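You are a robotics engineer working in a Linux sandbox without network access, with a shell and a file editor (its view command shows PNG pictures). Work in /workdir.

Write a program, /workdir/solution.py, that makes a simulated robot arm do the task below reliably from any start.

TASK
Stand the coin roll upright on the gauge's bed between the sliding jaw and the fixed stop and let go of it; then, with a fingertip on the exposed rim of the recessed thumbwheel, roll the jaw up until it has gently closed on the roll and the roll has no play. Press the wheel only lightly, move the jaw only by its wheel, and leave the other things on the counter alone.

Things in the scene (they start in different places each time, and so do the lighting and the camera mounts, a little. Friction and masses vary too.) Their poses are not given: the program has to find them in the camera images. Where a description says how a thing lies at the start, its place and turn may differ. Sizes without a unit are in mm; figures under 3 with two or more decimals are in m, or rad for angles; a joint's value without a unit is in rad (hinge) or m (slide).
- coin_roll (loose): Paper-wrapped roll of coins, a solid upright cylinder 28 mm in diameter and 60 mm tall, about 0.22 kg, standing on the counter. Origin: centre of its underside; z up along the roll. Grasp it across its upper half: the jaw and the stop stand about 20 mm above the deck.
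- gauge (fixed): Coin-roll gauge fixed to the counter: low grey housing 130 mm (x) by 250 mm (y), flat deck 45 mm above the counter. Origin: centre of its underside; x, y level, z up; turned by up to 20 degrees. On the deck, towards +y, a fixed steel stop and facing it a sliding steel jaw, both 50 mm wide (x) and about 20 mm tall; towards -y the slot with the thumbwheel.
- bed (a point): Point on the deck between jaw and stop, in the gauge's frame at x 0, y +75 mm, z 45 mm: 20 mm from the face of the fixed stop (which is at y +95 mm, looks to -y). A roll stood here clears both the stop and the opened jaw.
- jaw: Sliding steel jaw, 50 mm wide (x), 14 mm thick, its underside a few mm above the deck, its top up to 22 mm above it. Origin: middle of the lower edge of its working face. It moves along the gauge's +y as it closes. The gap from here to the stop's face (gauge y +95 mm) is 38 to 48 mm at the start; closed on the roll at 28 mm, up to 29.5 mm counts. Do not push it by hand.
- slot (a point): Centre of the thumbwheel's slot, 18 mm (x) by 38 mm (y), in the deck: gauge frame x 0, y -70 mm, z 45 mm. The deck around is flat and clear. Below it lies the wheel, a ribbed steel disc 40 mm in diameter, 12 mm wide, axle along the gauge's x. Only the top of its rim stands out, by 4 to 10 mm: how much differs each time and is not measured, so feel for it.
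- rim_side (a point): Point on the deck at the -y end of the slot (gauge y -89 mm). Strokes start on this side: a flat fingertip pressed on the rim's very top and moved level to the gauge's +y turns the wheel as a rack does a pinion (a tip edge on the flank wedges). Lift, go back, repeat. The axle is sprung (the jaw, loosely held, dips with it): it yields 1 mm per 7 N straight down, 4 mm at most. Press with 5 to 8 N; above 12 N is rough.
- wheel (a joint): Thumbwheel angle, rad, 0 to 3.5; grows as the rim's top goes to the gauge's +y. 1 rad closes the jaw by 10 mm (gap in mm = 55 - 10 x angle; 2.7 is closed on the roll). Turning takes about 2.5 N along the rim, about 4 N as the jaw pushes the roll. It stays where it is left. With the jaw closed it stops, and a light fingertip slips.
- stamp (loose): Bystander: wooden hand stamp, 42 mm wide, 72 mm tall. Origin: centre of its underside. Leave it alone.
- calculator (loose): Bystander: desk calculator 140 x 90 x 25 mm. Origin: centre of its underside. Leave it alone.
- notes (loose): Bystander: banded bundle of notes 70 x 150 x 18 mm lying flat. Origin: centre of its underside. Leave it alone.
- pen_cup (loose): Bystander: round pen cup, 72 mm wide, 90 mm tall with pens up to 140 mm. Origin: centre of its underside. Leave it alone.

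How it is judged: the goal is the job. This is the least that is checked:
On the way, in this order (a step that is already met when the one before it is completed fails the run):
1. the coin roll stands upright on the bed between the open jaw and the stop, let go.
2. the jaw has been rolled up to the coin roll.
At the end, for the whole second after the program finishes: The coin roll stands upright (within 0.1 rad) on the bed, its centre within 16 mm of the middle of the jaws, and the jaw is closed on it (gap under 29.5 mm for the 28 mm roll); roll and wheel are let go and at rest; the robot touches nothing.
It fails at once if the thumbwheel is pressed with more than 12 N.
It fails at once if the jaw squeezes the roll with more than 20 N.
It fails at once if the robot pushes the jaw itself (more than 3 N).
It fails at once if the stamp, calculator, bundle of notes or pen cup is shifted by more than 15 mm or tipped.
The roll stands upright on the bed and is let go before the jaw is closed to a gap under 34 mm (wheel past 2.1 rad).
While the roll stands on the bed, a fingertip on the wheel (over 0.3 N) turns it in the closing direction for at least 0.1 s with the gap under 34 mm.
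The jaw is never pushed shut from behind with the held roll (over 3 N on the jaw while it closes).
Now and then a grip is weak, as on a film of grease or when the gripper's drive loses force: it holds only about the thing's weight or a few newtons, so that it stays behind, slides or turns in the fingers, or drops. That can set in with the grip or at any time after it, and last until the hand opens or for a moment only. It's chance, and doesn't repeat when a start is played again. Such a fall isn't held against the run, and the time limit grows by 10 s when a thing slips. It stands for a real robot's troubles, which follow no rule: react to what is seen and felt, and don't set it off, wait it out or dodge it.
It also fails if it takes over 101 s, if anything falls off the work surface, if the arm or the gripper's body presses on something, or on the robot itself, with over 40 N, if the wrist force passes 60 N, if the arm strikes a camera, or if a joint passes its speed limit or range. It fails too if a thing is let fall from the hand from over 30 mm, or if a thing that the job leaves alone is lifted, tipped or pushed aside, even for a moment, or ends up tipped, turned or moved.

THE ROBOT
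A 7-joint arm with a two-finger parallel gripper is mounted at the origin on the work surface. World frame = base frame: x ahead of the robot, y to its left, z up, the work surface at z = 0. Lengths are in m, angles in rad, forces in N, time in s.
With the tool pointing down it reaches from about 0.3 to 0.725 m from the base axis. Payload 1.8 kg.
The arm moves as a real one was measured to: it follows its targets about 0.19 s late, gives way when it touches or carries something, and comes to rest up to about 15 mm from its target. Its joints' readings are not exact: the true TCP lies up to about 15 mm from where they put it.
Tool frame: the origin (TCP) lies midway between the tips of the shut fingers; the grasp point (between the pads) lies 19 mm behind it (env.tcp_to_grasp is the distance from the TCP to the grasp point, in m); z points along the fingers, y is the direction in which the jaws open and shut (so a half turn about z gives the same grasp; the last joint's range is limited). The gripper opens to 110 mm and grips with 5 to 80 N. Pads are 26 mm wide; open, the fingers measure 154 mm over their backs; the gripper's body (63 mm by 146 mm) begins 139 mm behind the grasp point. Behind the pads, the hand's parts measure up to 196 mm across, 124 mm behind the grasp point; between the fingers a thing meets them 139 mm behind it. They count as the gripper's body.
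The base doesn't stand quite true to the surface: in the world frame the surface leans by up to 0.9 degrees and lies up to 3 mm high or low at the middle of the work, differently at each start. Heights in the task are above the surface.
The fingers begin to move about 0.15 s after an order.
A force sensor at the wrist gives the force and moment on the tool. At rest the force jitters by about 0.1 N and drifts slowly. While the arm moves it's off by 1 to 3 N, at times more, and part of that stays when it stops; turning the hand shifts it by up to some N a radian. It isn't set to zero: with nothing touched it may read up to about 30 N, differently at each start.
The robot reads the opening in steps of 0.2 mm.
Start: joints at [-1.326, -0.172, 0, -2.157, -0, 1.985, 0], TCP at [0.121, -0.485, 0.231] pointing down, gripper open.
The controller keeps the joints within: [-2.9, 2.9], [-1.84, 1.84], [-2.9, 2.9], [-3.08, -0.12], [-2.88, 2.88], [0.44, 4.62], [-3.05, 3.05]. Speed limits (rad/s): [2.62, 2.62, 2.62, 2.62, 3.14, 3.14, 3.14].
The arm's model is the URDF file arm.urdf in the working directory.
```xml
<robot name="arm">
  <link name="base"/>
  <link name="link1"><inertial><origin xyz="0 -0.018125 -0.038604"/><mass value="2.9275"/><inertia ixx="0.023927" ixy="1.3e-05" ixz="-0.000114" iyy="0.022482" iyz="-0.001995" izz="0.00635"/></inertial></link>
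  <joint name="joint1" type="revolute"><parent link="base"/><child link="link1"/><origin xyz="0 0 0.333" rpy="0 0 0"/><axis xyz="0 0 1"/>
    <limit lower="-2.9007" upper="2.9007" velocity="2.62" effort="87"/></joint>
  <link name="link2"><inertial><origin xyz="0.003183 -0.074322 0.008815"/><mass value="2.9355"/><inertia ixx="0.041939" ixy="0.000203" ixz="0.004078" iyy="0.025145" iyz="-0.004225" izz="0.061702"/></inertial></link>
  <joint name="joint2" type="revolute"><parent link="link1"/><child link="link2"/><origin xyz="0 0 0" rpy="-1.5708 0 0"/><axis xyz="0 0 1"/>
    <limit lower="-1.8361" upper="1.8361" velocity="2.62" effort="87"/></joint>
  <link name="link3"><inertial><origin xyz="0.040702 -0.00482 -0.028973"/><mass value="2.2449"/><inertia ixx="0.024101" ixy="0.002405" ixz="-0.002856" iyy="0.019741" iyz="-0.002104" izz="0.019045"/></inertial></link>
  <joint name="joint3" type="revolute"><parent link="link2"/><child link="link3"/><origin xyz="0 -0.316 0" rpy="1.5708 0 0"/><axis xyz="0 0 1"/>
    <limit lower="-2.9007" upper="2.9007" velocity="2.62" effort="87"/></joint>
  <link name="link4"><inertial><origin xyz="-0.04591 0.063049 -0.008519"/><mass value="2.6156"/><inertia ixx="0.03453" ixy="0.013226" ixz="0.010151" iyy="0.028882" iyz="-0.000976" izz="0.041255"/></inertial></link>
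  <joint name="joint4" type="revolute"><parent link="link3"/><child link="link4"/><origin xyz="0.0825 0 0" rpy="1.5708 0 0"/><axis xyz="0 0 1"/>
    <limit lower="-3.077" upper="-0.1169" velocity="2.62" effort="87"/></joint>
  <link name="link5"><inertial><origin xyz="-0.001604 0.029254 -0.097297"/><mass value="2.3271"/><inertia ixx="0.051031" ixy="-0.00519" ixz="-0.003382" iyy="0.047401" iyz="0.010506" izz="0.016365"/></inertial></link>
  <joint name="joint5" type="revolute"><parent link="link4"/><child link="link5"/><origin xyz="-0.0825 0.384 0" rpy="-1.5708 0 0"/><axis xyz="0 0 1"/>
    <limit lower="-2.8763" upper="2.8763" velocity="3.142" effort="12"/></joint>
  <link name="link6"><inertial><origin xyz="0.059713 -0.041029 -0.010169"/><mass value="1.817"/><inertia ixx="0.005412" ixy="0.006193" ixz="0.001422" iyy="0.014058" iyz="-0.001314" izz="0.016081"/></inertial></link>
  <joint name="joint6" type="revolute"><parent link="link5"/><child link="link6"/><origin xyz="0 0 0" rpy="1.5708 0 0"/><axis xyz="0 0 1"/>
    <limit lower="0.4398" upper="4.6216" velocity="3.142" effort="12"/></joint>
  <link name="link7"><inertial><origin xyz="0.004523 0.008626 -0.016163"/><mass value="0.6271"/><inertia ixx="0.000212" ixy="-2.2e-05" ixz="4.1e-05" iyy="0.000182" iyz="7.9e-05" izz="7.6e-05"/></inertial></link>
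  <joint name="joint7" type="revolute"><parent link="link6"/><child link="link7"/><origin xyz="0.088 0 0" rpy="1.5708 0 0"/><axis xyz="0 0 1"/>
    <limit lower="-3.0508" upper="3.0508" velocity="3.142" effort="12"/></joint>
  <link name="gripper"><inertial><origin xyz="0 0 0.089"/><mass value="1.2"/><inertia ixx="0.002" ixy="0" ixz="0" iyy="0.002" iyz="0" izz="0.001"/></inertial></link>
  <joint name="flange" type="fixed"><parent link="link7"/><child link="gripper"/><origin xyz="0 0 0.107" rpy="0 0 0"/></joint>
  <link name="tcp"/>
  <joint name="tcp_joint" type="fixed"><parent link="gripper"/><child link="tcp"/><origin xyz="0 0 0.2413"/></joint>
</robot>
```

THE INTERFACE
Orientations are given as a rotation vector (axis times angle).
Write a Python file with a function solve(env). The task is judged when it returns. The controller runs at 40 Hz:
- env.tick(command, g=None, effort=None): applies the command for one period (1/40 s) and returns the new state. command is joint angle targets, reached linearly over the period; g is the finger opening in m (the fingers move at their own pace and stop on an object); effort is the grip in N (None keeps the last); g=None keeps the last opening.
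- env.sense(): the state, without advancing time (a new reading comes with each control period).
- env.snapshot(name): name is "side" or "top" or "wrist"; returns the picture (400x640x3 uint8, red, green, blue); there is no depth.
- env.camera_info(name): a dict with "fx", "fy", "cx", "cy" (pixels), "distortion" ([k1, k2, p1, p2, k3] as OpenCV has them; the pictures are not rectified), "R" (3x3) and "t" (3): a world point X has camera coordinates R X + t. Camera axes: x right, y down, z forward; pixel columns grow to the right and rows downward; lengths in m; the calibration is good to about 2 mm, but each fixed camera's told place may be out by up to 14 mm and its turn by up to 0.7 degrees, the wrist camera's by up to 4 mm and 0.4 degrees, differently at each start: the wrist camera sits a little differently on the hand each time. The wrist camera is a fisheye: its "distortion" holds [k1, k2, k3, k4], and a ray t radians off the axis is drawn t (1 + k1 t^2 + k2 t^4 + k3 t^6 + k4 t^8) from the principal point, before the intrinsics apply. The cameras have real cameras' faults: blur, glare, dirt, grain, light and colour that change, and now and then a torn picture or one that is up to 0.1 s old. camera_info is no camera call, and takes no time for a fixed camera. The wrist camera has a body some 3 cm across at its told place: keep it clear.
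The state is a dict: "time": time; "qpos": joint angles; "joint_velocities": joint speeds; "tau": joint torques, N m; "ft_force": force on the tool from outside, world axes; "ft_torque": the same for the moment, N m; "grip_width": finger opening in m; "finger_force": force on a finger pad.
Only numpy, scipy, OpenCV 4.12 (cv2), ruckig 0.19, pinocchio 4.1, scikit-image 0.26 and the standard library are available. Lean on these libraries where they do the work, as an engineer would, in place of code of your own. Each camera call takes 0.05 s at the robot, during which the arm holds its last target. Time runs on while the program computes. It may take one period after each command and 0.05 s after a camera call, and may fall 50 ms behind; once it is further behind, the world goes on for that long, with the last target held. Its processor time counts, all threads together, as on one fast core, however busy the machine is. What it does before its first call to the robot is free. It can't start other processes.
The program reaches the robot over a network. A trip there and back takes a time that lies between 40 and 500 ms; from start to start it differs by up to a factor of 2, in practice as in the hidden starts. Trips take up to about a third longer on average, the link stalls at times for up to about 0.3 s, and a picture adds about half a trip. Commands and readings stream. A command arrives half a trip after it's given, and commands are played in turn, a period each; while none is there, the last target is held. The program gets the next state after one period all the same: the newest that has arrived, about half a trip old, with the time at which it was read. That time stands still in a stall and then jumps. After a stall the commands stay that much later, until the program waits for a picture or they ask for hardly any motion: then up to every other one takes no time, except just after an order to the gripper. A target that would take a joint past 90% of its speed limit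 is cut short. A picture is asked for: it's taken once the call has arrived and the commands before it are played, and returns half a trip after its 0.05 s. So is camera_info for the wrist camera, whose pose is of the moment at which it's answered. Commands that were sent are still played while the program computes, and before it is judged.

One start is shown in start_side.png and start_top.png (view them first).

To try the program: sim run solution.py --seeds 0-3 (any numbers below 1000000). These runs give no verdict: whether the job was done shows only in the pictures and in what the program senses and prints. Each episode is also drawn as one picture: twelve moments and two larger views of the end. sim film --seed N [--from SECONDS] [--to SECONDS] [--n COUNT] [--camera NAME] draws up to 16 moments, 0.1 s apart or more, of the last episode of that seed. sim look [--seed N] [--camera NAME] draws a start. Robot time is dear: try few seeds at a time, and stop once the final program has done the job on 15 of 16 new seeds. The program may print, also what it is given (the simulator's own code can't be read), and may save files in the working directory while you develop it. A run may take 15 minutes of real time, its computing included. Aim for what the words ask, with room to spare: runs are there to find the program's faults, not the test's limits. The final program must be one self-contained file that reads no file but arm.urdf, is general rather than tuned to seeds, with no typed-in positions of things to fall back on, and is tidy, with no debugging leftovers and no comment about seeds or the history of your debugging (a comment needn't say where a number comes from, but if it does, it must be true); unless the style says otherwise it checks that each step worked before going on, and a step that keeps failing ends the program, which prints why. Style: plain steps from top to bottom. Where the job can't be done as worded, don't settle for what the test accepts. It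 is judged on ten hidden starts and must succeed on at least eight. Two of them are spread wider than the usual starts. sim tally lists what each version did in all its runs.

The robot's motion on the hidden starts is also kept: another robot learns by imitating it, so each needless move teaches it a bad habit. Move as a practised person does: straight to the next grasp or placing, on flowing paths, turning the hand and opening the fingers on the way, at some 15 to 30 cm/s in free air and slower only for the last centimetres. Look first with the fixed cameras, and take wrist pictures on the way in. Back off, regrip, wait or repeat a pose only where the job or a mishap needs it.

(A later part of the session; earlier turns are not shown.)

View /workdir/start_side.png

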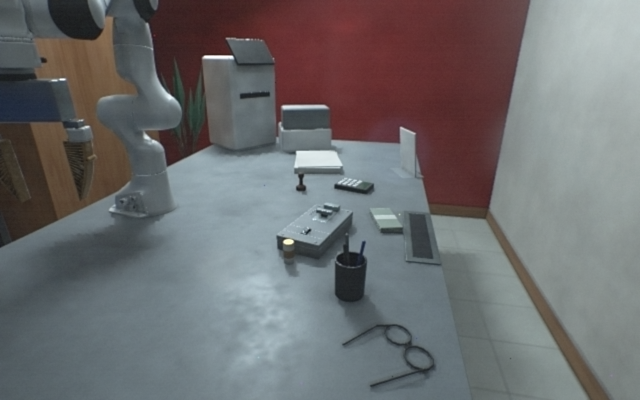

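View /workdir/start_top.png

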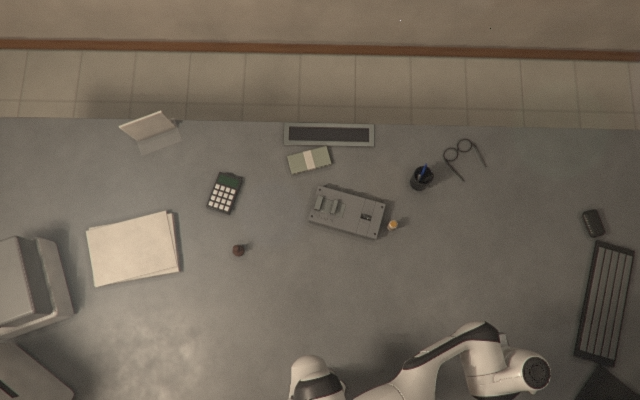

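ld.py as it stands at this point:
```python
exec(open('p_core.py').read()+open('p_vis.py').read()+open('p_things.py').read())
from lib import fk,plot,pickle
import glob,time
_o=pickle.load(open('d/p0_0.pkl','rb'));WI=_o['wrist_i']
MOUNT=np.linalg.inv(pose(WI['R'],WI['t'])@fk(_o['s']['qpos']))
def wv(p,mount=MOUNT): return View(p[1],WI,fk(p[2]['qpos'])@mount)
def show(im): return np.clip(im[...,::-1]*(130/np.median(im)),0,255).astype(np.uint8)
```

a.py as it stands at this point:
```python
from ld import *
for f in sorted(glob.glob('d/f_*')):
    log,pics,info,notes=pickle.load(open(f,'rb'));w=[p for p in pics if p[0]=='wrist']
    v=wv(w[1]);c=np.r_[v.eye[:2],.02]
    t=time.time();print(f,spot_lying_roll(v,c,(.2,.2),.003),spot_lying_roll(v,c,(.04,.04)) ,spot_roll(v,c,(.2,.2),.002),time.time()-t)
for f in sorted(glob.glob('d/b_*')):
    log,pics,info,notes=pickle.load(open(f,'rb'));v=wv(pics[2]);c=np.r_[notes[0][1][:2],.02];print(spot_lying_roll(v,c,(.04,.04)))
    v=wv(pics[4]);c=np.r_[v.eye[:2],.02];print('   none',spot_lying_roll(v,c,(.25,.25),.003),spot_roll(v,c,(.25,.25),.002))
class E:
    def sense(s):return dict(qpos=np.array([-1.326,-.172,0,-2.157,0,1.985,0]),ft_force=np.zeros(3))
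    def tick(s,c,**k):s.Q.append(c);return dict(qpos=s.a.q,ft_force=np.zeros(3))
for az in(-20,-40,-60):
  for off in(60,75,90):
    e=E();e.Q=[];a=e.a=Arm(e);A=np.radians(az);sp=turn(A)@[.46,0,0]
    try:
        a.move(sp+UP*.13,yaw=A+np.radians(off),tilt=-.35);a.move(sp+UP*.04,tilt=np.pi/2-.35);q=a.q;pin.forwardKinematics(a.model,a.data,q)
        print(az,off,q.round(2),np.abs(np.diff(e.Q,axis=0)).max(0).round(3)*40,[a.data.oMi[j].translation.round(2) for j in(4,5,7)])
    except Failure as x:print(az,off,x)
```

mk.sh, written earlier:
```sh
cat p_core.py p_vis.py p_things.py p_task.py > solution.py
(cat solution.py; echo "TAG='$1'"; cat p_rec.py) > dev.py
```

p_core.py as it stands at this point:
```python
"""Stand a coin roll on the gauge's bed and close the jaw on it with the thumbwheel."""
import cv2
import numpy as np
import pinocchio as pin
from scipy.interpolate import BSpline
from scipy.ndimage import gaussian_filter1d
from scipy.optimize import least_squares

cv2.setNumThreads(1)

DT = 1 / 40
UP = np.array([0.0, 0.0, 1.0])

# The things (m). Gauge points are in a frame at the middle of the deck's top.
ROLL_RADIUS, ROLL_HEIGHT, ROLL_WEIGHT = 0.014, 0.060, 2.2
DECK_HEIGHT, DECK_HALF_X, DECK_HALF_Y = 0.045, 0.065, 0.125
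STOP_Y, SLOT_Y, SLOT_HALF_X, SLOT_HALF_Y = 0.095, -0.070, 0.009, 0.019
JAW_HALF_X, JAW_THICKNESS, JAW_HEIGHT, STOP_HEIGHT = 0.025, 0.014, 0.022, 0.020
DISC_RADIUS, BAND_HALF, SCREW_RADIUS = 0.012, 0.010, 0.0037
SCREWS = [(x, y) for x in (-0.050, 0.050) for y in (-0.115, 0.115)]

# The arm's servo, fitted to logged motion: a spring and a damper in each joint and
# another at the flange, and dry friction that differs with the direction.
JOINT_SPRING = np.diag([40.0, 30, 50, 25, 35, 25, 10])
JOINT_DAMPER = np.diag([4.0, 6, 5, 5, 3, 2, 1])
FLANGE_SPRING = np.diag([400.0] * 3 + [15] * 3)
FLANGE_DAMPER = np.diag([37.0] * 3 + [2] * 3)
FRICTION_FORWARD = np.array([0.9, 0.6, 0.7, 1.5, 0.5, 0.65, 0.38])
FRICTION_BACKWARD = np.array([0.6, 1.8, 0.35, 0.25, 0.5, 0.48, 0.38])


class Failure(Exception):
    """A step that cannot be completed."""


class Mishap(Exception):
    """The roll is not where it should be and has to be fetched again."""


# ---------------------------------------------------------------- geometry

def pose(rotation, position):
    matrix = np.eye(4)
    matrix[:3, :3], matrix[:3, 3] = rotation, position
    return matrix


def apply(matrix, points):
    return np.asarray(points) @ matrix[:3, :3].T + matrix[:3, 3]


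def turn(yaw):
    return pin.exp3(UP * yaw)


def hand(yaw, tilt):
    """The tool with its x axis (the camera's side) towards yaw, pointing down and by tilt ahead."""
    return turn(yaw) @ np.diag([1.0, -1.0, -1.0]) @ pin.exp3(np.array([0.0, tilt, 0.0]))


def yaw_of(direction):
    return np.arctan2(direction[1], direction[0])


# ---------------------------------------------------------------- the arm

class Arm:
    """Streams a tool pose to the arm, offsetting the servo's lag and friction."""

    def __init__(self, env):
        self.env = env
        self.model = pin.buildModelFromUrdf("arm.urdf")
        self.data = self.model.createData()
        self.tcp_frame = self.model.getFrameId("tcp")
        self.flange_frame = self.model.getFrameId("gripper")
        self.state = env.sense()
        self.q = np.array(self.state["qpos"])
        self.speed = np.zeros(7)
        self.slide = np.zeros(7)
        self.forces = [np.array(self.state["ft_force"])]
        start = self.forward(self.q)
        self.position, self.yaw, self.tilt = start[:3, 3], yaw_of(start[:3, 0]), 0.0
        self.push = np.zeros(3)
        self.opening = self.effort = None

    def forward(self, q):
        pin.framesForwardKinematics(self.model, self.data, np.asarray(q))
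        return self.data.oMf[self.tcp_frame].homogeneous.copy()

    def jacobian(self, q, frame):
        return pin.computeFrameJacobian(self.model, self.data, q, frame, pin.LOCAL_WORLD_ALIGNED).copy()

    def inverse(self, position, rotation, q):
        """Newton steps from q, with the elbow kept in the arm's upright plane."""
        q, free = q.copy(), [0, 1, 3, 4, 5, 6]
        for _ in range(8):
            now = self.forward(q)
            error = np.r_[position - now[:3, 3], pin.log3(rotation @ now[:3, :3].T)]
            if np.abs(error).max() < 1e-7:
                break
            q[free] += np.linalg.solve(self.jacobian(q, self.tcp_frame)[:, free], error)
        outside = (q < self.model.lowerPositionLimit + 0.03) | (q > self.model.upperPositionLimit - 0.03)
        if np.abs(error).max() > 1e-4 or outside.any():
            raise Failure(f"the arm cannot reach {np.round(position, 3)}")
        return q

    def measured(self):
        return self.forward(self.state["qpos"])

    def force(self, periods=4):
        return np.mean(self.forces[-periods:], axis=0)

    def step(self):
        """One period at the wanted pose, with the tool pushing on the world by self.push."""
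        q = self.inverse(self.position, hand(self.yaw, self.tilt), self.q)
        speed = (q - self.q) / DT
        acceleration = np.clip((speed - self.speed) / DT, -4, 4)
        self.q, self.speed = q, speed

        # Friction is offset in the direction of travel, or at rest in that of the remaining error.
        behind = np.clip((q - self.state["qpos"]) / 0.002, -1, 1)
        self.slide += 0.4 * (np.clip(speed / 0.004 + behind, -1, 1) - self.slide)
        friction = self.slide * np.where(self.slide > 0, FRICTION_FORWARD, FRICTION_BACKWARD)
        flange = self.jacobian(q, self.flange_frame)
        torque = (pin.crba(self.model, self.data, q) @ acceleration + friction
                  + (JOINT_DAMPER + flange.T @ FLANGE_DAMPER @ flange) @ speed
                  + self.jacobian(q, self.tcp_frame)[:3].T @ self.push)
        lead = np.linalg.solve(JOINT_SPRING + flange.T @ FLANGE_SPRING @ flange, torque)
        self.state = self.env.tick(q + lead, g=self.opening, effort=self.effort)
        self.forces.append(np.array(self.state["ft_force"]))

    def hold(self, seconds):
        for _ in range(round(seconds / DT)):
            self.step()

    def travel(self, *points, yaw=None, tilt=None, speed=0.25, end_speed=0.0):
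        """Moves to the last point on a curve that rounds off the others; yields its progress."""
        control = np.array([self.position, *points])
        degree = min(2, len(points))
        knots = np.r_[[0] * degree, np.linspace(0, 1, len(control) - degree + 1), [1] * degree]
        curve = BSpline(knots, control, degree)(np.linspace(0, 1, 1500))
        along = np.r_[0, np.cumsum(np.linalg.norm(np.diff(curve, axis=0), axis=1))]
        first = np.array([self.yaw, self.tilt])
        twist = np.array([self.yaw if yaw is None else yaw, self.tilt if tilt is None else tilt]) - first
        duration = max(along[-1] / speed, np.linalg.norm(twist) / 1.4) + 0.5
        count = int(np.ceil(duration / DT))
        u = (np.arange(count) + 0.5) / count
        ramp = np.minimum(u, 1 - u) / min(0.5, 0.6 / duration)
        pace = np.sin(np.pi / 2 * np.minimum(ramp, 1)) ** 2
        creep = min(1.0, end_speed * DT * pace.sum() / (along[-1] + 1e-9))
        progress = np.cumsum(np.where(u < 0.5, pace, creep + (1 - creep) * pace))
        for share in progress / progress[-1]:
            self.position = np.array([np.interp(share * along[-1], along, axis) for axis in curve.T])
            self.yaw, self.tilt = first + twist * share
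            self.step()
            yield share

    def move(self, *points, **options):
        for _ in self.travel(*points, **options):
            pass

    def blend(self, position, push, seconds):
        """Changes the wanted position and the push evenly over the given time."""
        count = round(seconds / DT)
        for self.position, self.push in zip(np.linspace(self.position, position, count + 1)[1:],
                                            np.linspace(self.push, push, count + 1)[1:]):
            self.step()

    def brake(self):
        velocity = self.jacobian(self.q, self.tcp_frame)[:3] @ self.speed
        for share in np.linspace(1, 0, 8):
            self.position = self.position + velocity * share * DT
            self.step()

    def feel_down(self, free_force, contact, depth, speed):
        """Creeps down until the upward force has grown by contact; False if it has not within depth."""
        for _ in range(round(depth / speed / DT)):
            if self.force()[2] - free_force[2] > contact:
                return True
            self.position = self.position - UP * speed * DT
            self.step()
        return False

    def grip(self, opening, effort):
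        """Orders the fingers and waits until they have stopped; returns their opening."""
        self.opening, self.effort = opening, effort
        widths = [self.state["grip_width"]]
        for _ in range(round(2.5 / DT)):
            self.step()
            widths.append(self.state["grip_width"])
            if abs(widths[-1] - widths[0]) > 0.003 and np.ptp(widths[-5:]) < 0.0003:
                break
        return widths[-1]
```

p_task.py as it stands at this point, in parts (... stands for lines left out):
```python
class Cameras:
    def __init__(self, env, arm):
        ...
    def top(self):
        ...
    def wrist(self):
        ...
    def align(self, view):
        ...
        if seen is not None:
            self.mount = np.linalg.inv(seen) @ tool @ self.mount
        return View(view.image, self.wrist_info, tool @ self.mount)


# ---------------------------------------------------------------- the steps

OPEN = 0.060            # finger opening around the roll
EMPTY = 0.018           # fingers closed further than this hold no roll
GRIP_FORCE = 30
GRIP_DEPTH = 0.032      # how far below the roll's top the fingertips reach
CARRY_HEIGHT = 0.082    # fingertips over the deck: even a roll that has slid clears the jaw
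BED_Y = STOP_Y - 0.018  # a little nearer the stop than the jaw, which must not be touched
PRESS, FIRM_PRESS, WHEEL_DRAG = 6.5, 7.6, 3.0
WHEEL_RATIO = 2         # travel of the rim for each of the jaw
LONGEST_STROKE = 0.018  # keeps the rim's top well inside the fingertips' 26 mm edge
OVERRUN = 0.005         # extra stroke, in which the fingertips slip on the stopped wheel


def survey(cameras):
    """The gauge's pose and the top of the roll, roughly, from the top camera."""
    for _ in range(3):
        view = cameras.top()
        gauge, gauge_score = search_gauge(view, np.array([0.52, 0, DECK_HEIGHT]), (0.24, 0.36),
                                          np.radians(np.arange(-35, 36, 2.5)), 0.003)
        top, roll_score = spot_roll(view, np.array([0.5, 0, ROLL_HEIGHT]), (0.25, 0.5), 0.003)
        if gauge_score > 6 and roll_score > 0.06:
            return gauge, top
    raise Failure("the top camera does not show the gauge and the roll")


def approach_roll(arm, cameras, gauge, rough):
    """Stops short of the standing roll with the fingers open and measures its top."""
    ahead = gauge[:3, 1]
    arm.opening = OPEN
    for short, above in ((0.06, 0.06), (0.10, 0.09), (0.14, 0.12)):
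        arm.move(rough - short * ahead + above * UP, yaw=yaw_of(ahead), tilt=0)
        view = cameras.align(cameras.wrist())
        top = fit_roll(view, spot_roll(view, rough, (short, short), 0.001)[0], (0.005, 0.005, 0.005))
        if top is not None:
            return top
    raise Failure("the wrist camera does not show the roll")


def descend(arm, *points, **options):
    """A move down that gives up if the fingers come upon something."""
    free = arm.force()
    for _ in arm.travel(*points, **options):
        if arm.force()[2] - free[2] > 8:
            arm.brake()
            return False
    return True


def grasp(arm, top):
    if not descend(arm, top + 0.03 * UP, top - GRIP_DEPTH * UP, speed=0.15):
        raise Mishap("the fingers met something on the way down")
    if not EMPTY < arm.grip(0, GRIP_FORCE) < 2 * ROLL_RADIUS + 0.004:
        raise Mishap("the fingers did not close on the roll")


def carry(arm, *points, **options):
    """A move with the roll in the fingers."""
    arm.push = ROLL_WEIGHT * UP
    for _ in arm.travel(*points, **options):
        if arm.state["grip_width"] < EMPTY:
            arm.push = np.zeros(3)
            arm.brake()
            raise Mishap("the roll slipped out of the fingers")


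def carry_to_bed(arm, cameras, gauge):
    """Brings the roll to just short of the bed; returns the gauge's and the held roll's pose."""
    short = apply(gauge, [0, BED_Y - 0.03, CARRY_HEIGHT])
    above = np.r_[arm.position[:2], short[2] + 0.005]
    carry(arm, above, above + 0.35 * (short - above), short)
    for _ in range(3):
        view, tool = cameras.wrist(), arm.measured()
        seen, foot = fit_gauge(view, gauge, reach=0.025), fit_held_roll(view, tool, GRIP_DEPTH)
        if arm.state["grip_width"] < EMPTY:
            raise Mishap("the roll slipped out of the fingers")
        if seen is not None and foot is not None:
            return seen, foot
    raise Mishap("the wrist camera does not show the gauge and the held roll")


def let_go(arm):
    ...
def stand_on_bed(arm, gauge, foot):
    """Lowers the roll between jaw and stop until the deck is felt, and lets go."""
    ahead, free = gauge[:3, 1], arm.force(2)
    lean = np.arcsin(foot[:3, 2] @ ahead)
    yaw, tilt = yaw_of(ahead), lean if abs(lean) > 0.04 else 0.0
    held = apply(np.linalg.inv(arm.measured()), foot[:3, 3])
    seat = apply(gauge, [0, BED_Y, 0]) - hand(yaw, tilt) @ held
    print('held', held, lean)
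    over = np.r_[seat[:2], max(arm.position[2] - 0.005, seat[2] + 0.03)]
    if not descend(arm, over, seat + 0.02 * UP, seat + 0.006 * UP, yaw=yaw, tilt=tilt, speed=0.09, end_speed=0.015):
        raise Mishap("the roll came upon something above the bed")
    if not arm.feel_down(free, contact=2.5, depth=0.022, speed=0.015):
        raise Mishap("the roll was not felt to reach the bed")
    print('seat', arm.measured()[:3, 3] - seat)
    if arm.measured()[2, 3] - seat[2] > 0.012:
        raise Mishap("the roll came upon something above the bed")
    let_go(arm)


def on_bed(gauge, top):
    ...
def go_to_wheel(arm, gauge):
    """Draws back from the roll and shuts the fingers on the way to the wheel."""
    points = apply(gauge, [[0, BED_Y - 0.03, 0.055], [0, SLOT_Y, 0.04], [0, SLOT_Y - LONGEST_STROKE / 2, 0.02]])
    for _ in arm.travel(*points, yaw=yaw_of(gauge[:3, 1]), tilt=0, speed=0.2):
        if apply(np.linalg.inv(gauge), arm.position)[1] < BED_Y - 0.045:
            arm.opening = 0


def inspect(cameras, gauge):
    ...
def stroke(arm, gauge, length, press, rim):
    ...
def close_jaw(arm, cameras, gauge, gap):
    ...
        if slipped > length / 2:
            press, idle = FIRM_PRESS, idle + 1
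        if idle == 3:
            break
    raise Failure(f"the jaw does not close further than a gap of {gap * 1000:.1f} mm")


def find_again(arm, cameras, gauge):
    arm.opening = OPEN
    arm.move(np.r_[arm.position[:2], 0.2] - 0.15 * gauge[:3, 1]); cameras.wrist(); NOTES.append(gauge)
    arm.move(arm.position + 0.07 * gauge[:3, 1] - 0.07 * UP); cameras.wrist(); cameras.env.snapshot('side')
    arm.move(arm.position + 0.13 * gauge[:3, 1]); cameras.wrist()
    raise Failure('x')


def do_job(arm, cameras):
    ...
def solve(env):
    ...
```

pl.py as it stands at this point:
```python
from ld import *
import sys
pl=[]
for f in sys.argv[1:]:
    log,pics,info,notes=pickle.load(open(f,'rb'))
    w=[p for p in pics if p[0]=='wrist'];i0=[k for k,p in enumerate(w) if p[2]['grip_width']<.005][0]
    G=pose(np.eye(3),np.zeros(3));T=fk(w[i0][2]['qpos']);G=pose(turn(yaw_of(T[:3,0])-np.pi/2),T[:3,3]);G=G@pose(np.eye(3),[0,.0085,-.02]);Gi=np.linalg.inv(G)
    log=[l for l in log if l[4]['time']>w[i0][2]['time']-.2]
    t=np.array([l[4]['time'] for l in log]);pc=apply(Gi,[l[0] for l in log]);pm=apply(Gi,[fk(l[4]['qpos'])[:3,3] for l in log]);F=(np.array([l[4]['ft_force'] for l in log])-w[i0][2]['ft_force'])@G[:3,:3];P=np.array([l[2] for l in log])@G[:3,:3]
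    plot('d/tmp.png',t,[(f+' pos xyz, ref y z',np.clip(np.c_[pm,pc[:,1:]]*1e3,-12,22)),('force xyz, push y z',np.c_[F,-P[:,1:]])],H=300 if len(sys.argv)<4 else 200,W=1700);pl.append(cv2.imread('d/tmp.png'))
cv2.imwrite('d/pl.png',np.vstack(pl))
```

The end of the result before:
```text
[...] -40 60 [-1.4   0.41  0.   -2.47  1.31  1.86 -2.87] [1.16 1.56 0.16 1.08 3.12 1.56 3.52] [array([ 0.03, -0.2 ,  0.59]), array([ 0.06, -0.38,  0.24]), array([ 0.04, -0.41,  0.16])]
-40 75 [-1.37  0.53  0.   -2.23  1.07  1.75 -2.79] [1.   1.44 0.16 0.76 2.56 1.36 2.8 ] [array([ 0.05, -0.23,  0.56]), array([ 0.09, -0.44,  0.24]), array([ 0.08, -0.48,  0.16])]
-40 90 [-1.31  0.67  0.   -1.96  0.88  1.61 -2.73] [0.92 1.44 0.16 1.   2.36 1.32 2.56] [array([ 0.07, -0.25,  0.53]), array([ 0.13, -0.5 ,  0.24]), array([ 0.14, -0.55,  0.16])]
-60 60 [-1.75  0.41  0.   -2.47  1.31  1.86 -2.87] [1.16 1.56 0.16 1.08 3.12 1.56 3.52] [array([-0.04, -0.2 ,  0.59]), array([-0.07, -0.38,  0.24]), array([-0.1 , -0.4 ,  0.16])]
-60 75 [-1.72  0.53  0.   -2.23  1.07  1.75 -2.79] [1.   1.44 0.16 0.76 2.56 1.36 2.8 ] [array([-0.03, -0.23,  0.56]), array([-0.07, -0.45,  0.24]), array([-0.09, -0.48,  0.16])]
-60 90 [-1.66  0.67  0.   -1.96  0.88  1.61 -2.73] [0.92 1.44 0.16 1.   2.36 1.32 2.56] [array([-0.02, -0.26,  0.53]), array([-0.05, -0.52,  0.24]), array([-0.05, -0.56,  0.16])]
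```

```bash
cd /workdir; python3 - <<'E'
s=open('p_core.py').read()
s=s.replace("np.linalg.norm(twist) / 1.4)","np.linalg.norm(twist / [1.4, 0.6]))")
open('p_core.py','w').write(s)
s=open('p_task.py').read()
s=s.replace("OPEN = 0.060 ","OPEN = 0.052 ")
def swap(a,b,new):
    global s
    i=s.index(a);j=s.index(b);s=s[:i]+new+s[j:]
swap('def survey','def descend','''def survey(cameras):
    """The gauge's pose, the roll's top and the pen cup's place, roughly, from the top camera."""
    for _ in range(3):
        view = cameras.top()
        gauge, gauge_score = search_gauge(view, np.array([0.52, 0, DECK_HEIGHT]), (0.24, 0.36),
                                          np.radians(np.arange(-35, 36, 2.5)), 0.003)
        top, roll_score = spot_roll(view, np.array([0.5, 0, ROLL_HEIGHT]), (0.25, 0.52), 0.003)
        if gauge_score > 5 and roll_score > 0.07:
            return gauge, top, spot_cup(view, top, (0.28, 0.28))
    raise Failure("the top camera does not show the gauge and the roll")


def heading_past_cup(gauge, top, cup):
    """The heading nearest the gauge's at which the open fingers come at the roll clear of the cup."""
    def clearance(yaw):
        ahead, aside, _ = (cup - top) @ turn(yaw)
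        return min(0.085, np.hypot(max(ahead - 0.015, -ahead - 0.075, 0), max(abs(aside) - 0.055, 0)))

    turns = sorted(range(-180, 61, 10), key=abs)
    return max(yaw_of(gauge[:3, 1]) + np.radians(turns), key=clearance)


def approach_roll(arm, cameras, rough, yaw):
    """Stops short of the standing roll with the fingers open and measures its top."""
    arm.opening = OPEN
    for short, above in ((0.06, 0.06), (0.10, 0.11), (0.14, 0.13)):
        arm.move(rough + turn(yaw) @ [-short, 0, above], yaw=yaw, tilt=0)
        view = cameras.align(cameras.wrist())
        top = fit_roll(view, spot_roll(view, rough, (short, short), 0.001)[0], (0.005, 0.005, 0.005))
        if top is not None:
            return top
    raise Failure("the wrist camera does not show the roll")


''')
s=s.replace("if arm.force()[2] - free[2] > 8:","if arm.force()[2] - free[2] > 6:")
s=s.replace('''    if not EMPTY < arm.grip(0, GRIP_FORCE) < 2 * ROLL_RADIUS + 0.004:
        raise Mishap("the fingers did not close on the roll")
''','''    close_on_roll(arm)
''').replace('''def grasp(arm''','''def holding(arm):
    return EMPTY < arm.state["grip_width"] < 2 * ROLL_RADIUS + 0.004


def close_on_roll(arm):
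    arm.grip(0, GRIP_FORCE)
    if not holding(arm):
        raise Mishap("the fingers did not close on the roll")


def grasp(arm''').replace('''if arm.state["grip_width"] < EMPTY:''','if not holding(arm):')
s=s.replace("def carry_to_bed(arm, cameras, gauge):","def carry_to_bed(arm, cameras, gauge, cup):")
s=s.replace('''    carry(arm, above, above + 0.35 * (short - above), short)
''','''    route = np.linspace(above, short, 21)
    aside = (route - cup) * [1, 1, 0]
    distance = np.linalg.norm(aside, axis=1)
    nearest, via = distance.argmin(), route[7]
    if nearest > 0 and distance[nearest] < 0.11:
        via = route[nearest] + aside[nearest] * (0.14 / distance[nearest] - 1)
    carry(arm, above, via, short, yaw=yaw_of(gauge[:3, 1]))
''')
s=s.replace('''    if arm.measured()[2, 3] - seat[2] > 0.012:
        raise''','''    if arm.measured()[2, 3] - seat[2] > 0.012:
        arm.hold(0.6)  # the reading may only be late
    if arm.measured()[2, 3] - seat[2] > 0.012:
        raise''')
s=s.replace('''    points = apply(gauge, [[0, BED_Y - 0.03, 0.055], [0, SLOT_Y, 0.04], [0, SLOT_Y - LONGEST_STROKE / 2, 0.02]])
''','''    points = apply(gauge, [[0, BED_Y - 0.05, 0.05], [0, SLOT_Y, 0.04], [0, SLOT_Y - LONGEST_STROKE / 2, 0.02]])
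''')
swap('def find_again','def solve','''# ---------------------------------------------------------------- after a mishap

def beyond_deck(gauge, point):
    """How far the point lies outside the deck's outline; negative over the deck."""
    return np.max(np.abs(apply(np.linalg.inv(gauge), point)[:2]) - [DECK_HALF_X, DECK_HALF_Y])


def ground_under(gauge, point):
    """The point of the deck or the counter that lies under the given one."""
    return np.r_[point[:2], gauge[2, 3] - DECK_HEIGHT * (beyond_deck(gauge, point) > 0)]


def put_down(arm, near, **options):
    """Comes down to near, sets the roll down by feel below it, lets go and rises."""
    arm.hold(0.4)
    free = arm.force()
    if descend(arm, near, speed=0.1, end_speed=0.02, **options):
        arm.feel_down(free, contact=2.5, depth=0.05, speed=0.02)
    let_go(arm)
    arm.move(arm.position + 0.06 * UP)


def find_roll(arm, cameras, gauge, near):
    """Looks for the roll from above. Returns the ground under it and its axis's yaw, None if it stands."""
    yaw, arm.opening = yaw_of(gauge[:3, 1]), OPEN
    over = np.r_[near[:2], gauge[2, 3] + CLEAR_HEIGHT]
    for short, reach in ((0.13, 0.2), (0.28, 0.3), (0.0, 0.3)):
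        arm.move(np.r_[arm.position[:2], over[2]], over - short * gauge[:3, 1], yaw=yaw, tilt=0)
        view = cameras.wrist()
        place, _, band, _ = spot_lying_roll(view, np.r_[view.eye[:2], gauge[2, 3]], (reach, reach), 0.003)
        print('find', place, band)
        if band < 0.75:
            continue
        for _ in range(3):
            ground = ground_under(gauge, place)
            if np.linalg.norm((place - view.eye)[:2]) > 0.04:
                arm.move(arm.position + (place - view.eye) * [1, 1, 0])
                view = cameras.wrist()
            before = place
            place, axis, band, ends = spot_lying_roll(view, ground + 0.02 * UP, (0.05, 0.05))
            print('  near', place, axis, band, ends)
            if band > 0.8 and np.linalg.norm(place - before) < 0.003:
                return ground_under(gauge, place), axis if ends > 0.33 else None
            view = cameras.wrist()
    raise Failure("the roll is nowhere to be seen")


def stand_up(arm, cameras, gauge, ground, axis):
    """Takes the lying roll by its middle, tips the hand a quarter turn and stands it on free counter."""
    bearing, tilt = yaw_of(ground), -0.35
    towards_top = axis + np.pi * (turn(axis)[:, 0] @ (gauge[:3, 3] - ground) < 0)
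    yaw = bearing + np.clip((towards_top - bearing + np.pi) % (2 * np.pi) - np.pi, -2.8, 2.8)
    arm.move(ground + 0.07 * UP, yaw=yaw, tilt=tilt)
    cameras.wrist()
    free = arm.force(2)
    if not (descend(arm, ground + 0.014 * UP, speed=0.1, end_speed=0.015)
            and arm.feel_down(free, contact=2, depth=0.03, speed=0.015)):
        raise Mishap("the fingers do not get down beside the lying roll")
    arm.blend(np.r_[ground[:2], arm.measured()[2, 3] + 0.002], np.zeros(3), 0.4)
    close_on_roll(arm)

    while beyond_deck(gauge, 0.46 * turn(bearing)[:, 0]) < 0.1:
        bearing -= 0.05
    spot = ground_under(gauge, 0.46 * turn(bearing)[:, 0])
    high = gauge[2, 3] + CLEAR_HEIGHT
    carry(arm, np.r_[ground[:2], high], np.r_[spot[:2], high], yaw=bearing + np.pi / 2)
    carry(arm, spot + 0.07 * UP, tilt=tilt + np.pi / 2)
    put_down(arm, spot + 0.045 * UP)
    arm.move(np.r_[spot[:2], high] - 0.06 * turn(arm.yaw)[:, 0], tilt=0)
    return spot


def fetch_again(arm, cameras, gauge, cup):
    """Gets the roll standing free, with the open fingers just short of it; returns its top."""
    if holding(arm):
        free_deck = apply(gauge, [0, -0.015, CARRY_HEIGHT])
        high = max(free_deck[2], arm.position[2])
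        carry(arm, np.r_[arm.position[:2], high], free_deck, yaw=yaw_of(gauge[:3, 1]), tilt=0)
        put_down(arm, free_deck - 0.02 * UP)
    arm.push = np.zeros(3)
    ground, axis = find_roll(arm, cameras, gauge, arm.position)
    if axis is not None:
        ground = stand_up(arm, cameras, gauge, ground, axis)
    rough = ground + ROLL_HEIGHT * UP
    return approach_roll(arm, cameras, rough, heading_past_cup(gauge, rough, cup))


# ---------------------------------------------------------------- the job

def do_job(arm, cameras):
    gauge, rough, cup = survey(cameras)
    top = approach_roll(arm, cameras, rough, heading_past_cup(gauge, rough, cup))
    shift = (top - rough) * [1, 1, 0]  # the top camera is off by much the same everywhere
    gauge, cup = pose(np.eye(3), shift) @ gauge, cup + shift
    print('top', top, 'cup', cup - top, arm.yaw)

    for attempt in range(5):
        try:
            if attempt > 0:
                top = fetch_again(arm, cameras, gauge, cup)
            if not on_bed(gauge, top):
                grasp(arm, top)
                gauge, foot = carry_to_bed(arm, cameras, gauge, cup)
                stand_on_bed(arm, gauge, foot)
            go_to_wheel(arm, gauge)
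            gauge, gap = inspect(cameras, gauge)
            break
        except Mishap as mishap:
            print("mishap:", mishap)
    else:
        raise Failure("the roll could not be stood on the bed")

    gap = close_jaw(arm, cameras, gauge, gap)
    arm.move(arm.position + 0.04 * UP, speed=0.15)
    print(f"done: the jaw is closed on the roll, gap measured at {gap * 1000:.1f} mm")


''')
s=s.replace("BED_Y = STOP_Y","CLEAR_HEIGHT = 0.125    # fingertips over the deck: they clear the pens too\nBED_Y = STOP_Y",1)
open('p_task.py','w').write(s)
E
sh mk.sh g; (cat p_drop.py; echo "DROP=lambda k:30+k%18") >> dev.py; sim run dev.py --seeds 7,9
```

```text
seed 7: ran (54.19 s, 0.81 s of it while the program computed)
  peaks (forces smoothed over 0.04 s; joint_speed as a share of its limit): {'wrist_N': 9.22, 'joint_speed': 0.44}
  printed:
    log 1592
    top [ 0.42141932 -0.35994511  0.0513002 ] cup [0.276     0.012     0.0086998] 1.3962634015954636
    drop at 33
    mishap: the roll slipped out of the fingers
    find [ 0.4734863 -0.2441473  0.045    ] 0.9091836
      near [ 0.4714863 -0.2431473  0.02     ] 1.3962634015954636 0.92887914 0.5602594
      near [ 0.4724863 -0.2436473  0.02     ] 1.3962634015954636 0.9229777 0.5742269
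    held [ 0.00346559 -0.00030942  0.02199852] 0.001499897081803123
    seat [ 0.00028822  0.00070347 -0.00089831]
    inspect 0.040599999999999616 [1.42955677e-05 7.61449055e-02 5.97939526e-02] 36.3917
    stroke 0.017099999999999616 0.017060329313035694 2.5
    inspect 0.04049999999999961 [0.0001518  0.07632061 0.05975519] 40.6833
    stroke 0.016999999999999613 0.004300895852569098 2.182226557292475
    inspect 0.03239999999999938 [0.00049103 0.07723945 0.0597204 ] 46.8417
    stroke 0.01579999999999876 0.003884337657862849 2.5
    inspect 0.028999999999999283 [0.00063344 0.08080499 0.05971851] 51.75
    done: the jaw is closed on the roll, gap measured at 29.0 mm
seed 9: ran (55.43 s, 0.87 s of it while the program computed)
  peaks (forces smoothed over 0.04 s; joint_speed as a share of its limit): {'wrist_N': 8.8, 'joint_speed': 0.59}
  printed:
    log 4832
    top [ 0.41738405 -0.41185033  0.06371844] cup [ 0.264       0.088      -0.00371844] 1.7453292519943295
    drop at 40
    mishap: the roll slipped out of the fingers
    mishap: the roll slipped out of the fingers
    find [ 0.53440897 -0.26808962  0.045     ] 0.89784837
      near [ 0.53240897 -0.27008962  0.02      ] 0.6108652381980153 0.93837726 0.64137185
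      near [ 0.53190897 -0.27058962  0.02      ] 0.6108652381980153 0.9386237 0.6154848
    held [ 0.00156711 -0.00025272  0.0248397 ] 0.012870907354014966
    seat [0.00060872 0.00035632 0.00169378]
    inspect 0.04739999999999981 [0.00035804 0.07673431 0.06021657] 38.2917
    stroke 0.016599999999999872 0.012123675172829751 0.2662250904052241
    inspect 0.037399999999999524 [0.0004171  0.07639472 0.06020467] 43.2
    stroke 0.013899999999999524 0.012158707676385216 -0.06601661746567498
    inspect 0.03099999999999934 [0.00060923 0.07816812 0.06021966] 47.9583
    stroke 0.012999999999998681 0.011487656044033068 0.4169822868985013
    inspect 0.027599999999999243 [0.00079222 0.08152039 0.06027422] 52.9333
    done: the jaw is closed on the roll, gap measured at 27.6 mm
seed 7 drawn, picture: /workdir/pics/film_16_7.png
seed 9 drawn, picture: /workdir/pics/film_16_9.png
2 run
```

```bash
cd /workdir; python3 - <<'E'
s=open('pl.py').read()
s=s.replace("i0=[k for k,p in enumerate(w) if p[2]['grip_width']<.005][0]","i0=max(k for k,p in enumerate(w) if p[2]['grip_width']>.005)+1")
open('pl.py','w').write(s)
E
python3 pl.py d/g_*; cat > a.py <<'E'
from ld import *
A=[]
for f in sorted(glob.glob('d/g_*')):
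    log,pics,info,notes=pickle.load(open(f,'rb'));w=[p for p in pics if p[0]=='wrist']
    i0=max(k for k,p in enumerate(w) if p[2]['grip_width']>.005)
    A.append(np.hstack([cv2.resize(show(p[1])[y:y+160,240:400],None,fx=2.5,fy=2.5,interpolation=cv2.INTER_CUBIC) for p,y in zip(w[i0-2:i0+1]+w[-1:],(130,110,120,10))]))
cv2.imwrite('d/m.png',np.vstack(A))
E
python3 a.py; sim film --seed 9 --from 8 --to 34 --n 16
```

View /workdir/d/pl.png

View /workdir/d/m.png

```text
picture: /workdir/pics/part_0_9.png
```

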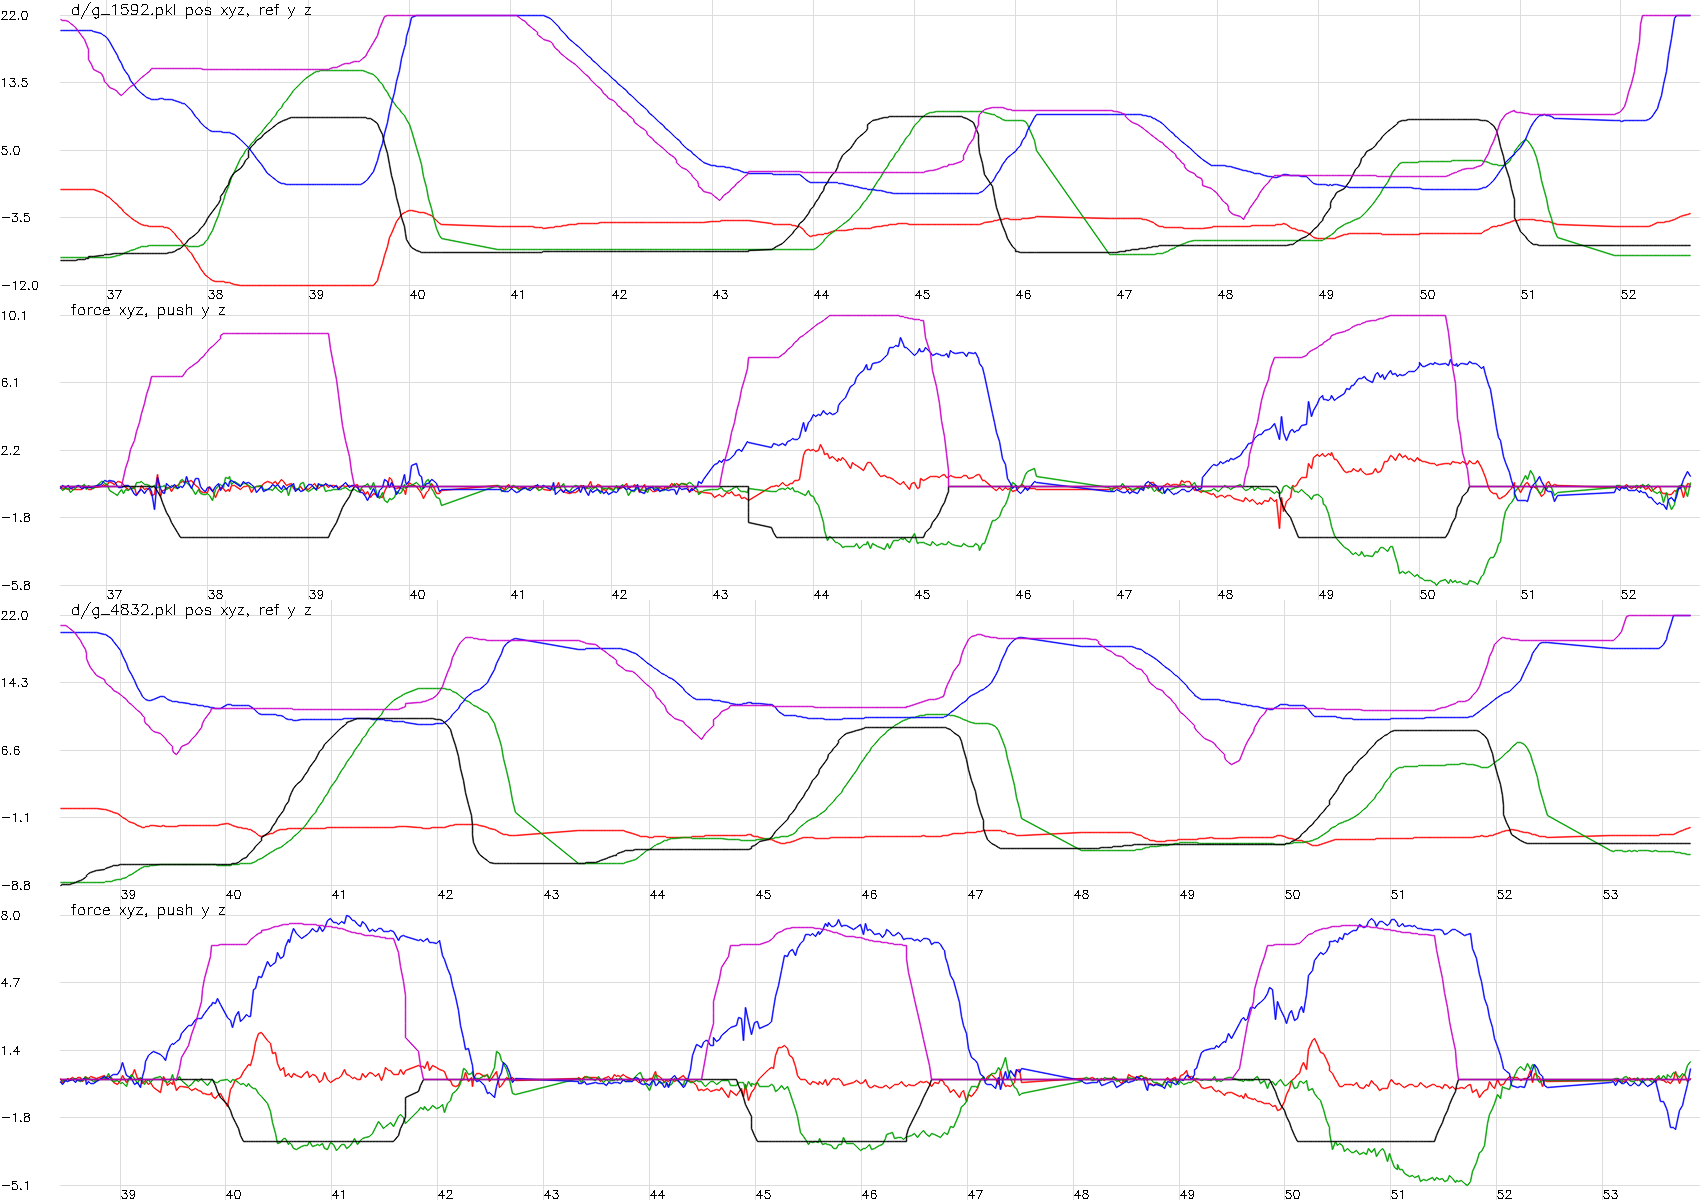

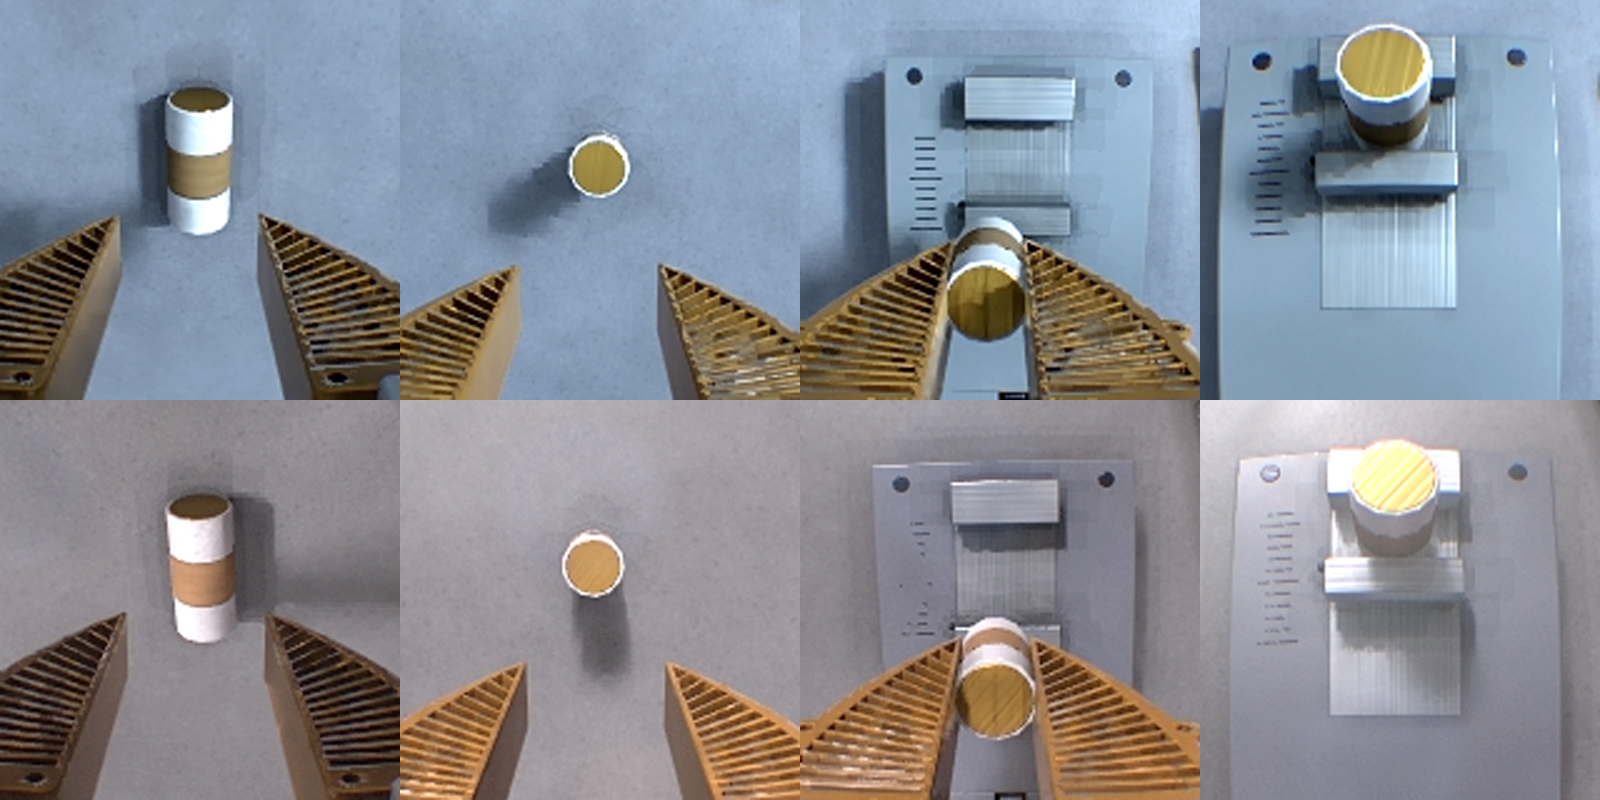

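```bash
cd /workdir; cat > gp.py <<'E'
from ld import *
import sys
np.set_printoptions(precision=2,suppress=True,linewidth=200)
A=[]
for f in sys.argv[1:]:
    log,pics,info,notes=pickle.load(open(f,'rb'));w=[p for p in pics if p[0]=='wrist']
    T=fk(w[0][2]['qpos']);S=fit_fingertips(wv(w[0]),T,w[0][2]['grip_width']);m=np.linalg.inv(S)@T@MOUNT
    v=wv(w[-1],m);T=fk(w[-1][2]['qpos']);G=pose(turn(yaw_of(T[:3,0])-np.pi/2),T[:3,3])@pose(np.eye(3),[0,.077,-.015]);G=fit_gauge(v,G,.015);G=fit_gauge(v,G)
    gap=measure_gap(v,G);light=v.image.astype(np.float32).mean(2);light/=np.median(light[30:200,270:370]);o=np.arange(-.003,.003,.0001)
    def off(y,z,rise,xs):
        E=np.array(sum((line((a,y,z),(b,y,z),rise) for a,b in xs),[]));s,_=edge_strength(v,light,E,G,o);return round(o[s.mean(0).argmax()]*1e3,1),round(float(s.mean(0).max()),2)
    ends=[(-.023,-.018),(.018,.023)]
    top=fit_roll(v,apply(G,[0,.081,.06]),(.005,.005,.0001))
    print(f,round(gap*1e3,1),'roll',apply(np.linalg.inv(G),top)*1e3,'stop',off(.095,.02,1,ends),'back',off(.053,.022,1,ends),'front',off(.067,.022,0,ends),'plate',off(.0115,0,0,[(-.02,.02)]),'tilt',pin.log3(G[:3,:3]@turn(-yaw_of(G[:3,0])))*1e3)
    A.append(show(v.sample(v.image,apply(G,grid(np.arange(-.035,.035,.0002),np.arange(.13,0.03,-.0002),.022).transpose(1,0,2)))));A[-1][[175,315,385],:50]=(0,0,255)
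A+=[A[0]*0]*(-len(A)%5);cv2.imwrite('d/m.png',np.vstack([np.hstack(A[i:i+5]) for i in range(0,len(A),5)]))
E
python3 gp.py d/c_* d/g_*
```

View /workdir/pics/part_0_9.png

```text
d/c_4018.pkl 27.7 roll [-0.51 81.23 60.  ] stop (np.float64(-0.2), 0.89) back (np.float64(0.3), 0.57) front (np.float64(-1.3), 0.23) plate (np.float64(-0.1), 0.43) tilt [ -8.02 -14.55  -0.06]
d/c_766.pkl 28.9 roll [ 1.79 80.79 59.99] stop (np.float64(0.3), 1.03) back (np.float64(-0.8), 0.63) front (np.float64(-2.2), 0.59) plate (np.float64(-1.5), 0.12) tilt [-6.11 -8.38 -0.02]
d/g_1592.pkl 28.8 roll [ 0.34 80.98 59.98] stop (np.float64(-0.3), 0.58) back (np.float64(-0.7), 0.62) front (np.float64(-2.6), 0.2) plate (np.float64(-0.7), 0.31) tilt [ -1.2  -13.     0.01]
d/g_4832.pkl 27.3 roll [ 0.57 82.06 60.02] stop (np.float64(0.4), 0.93) back (np.float64(0.9), 0.53) front (np.float64(0.2), 0.34) plate (np.float64(-1.2), 0.3) tilt [-10.03  -8.54  -0.04]
```

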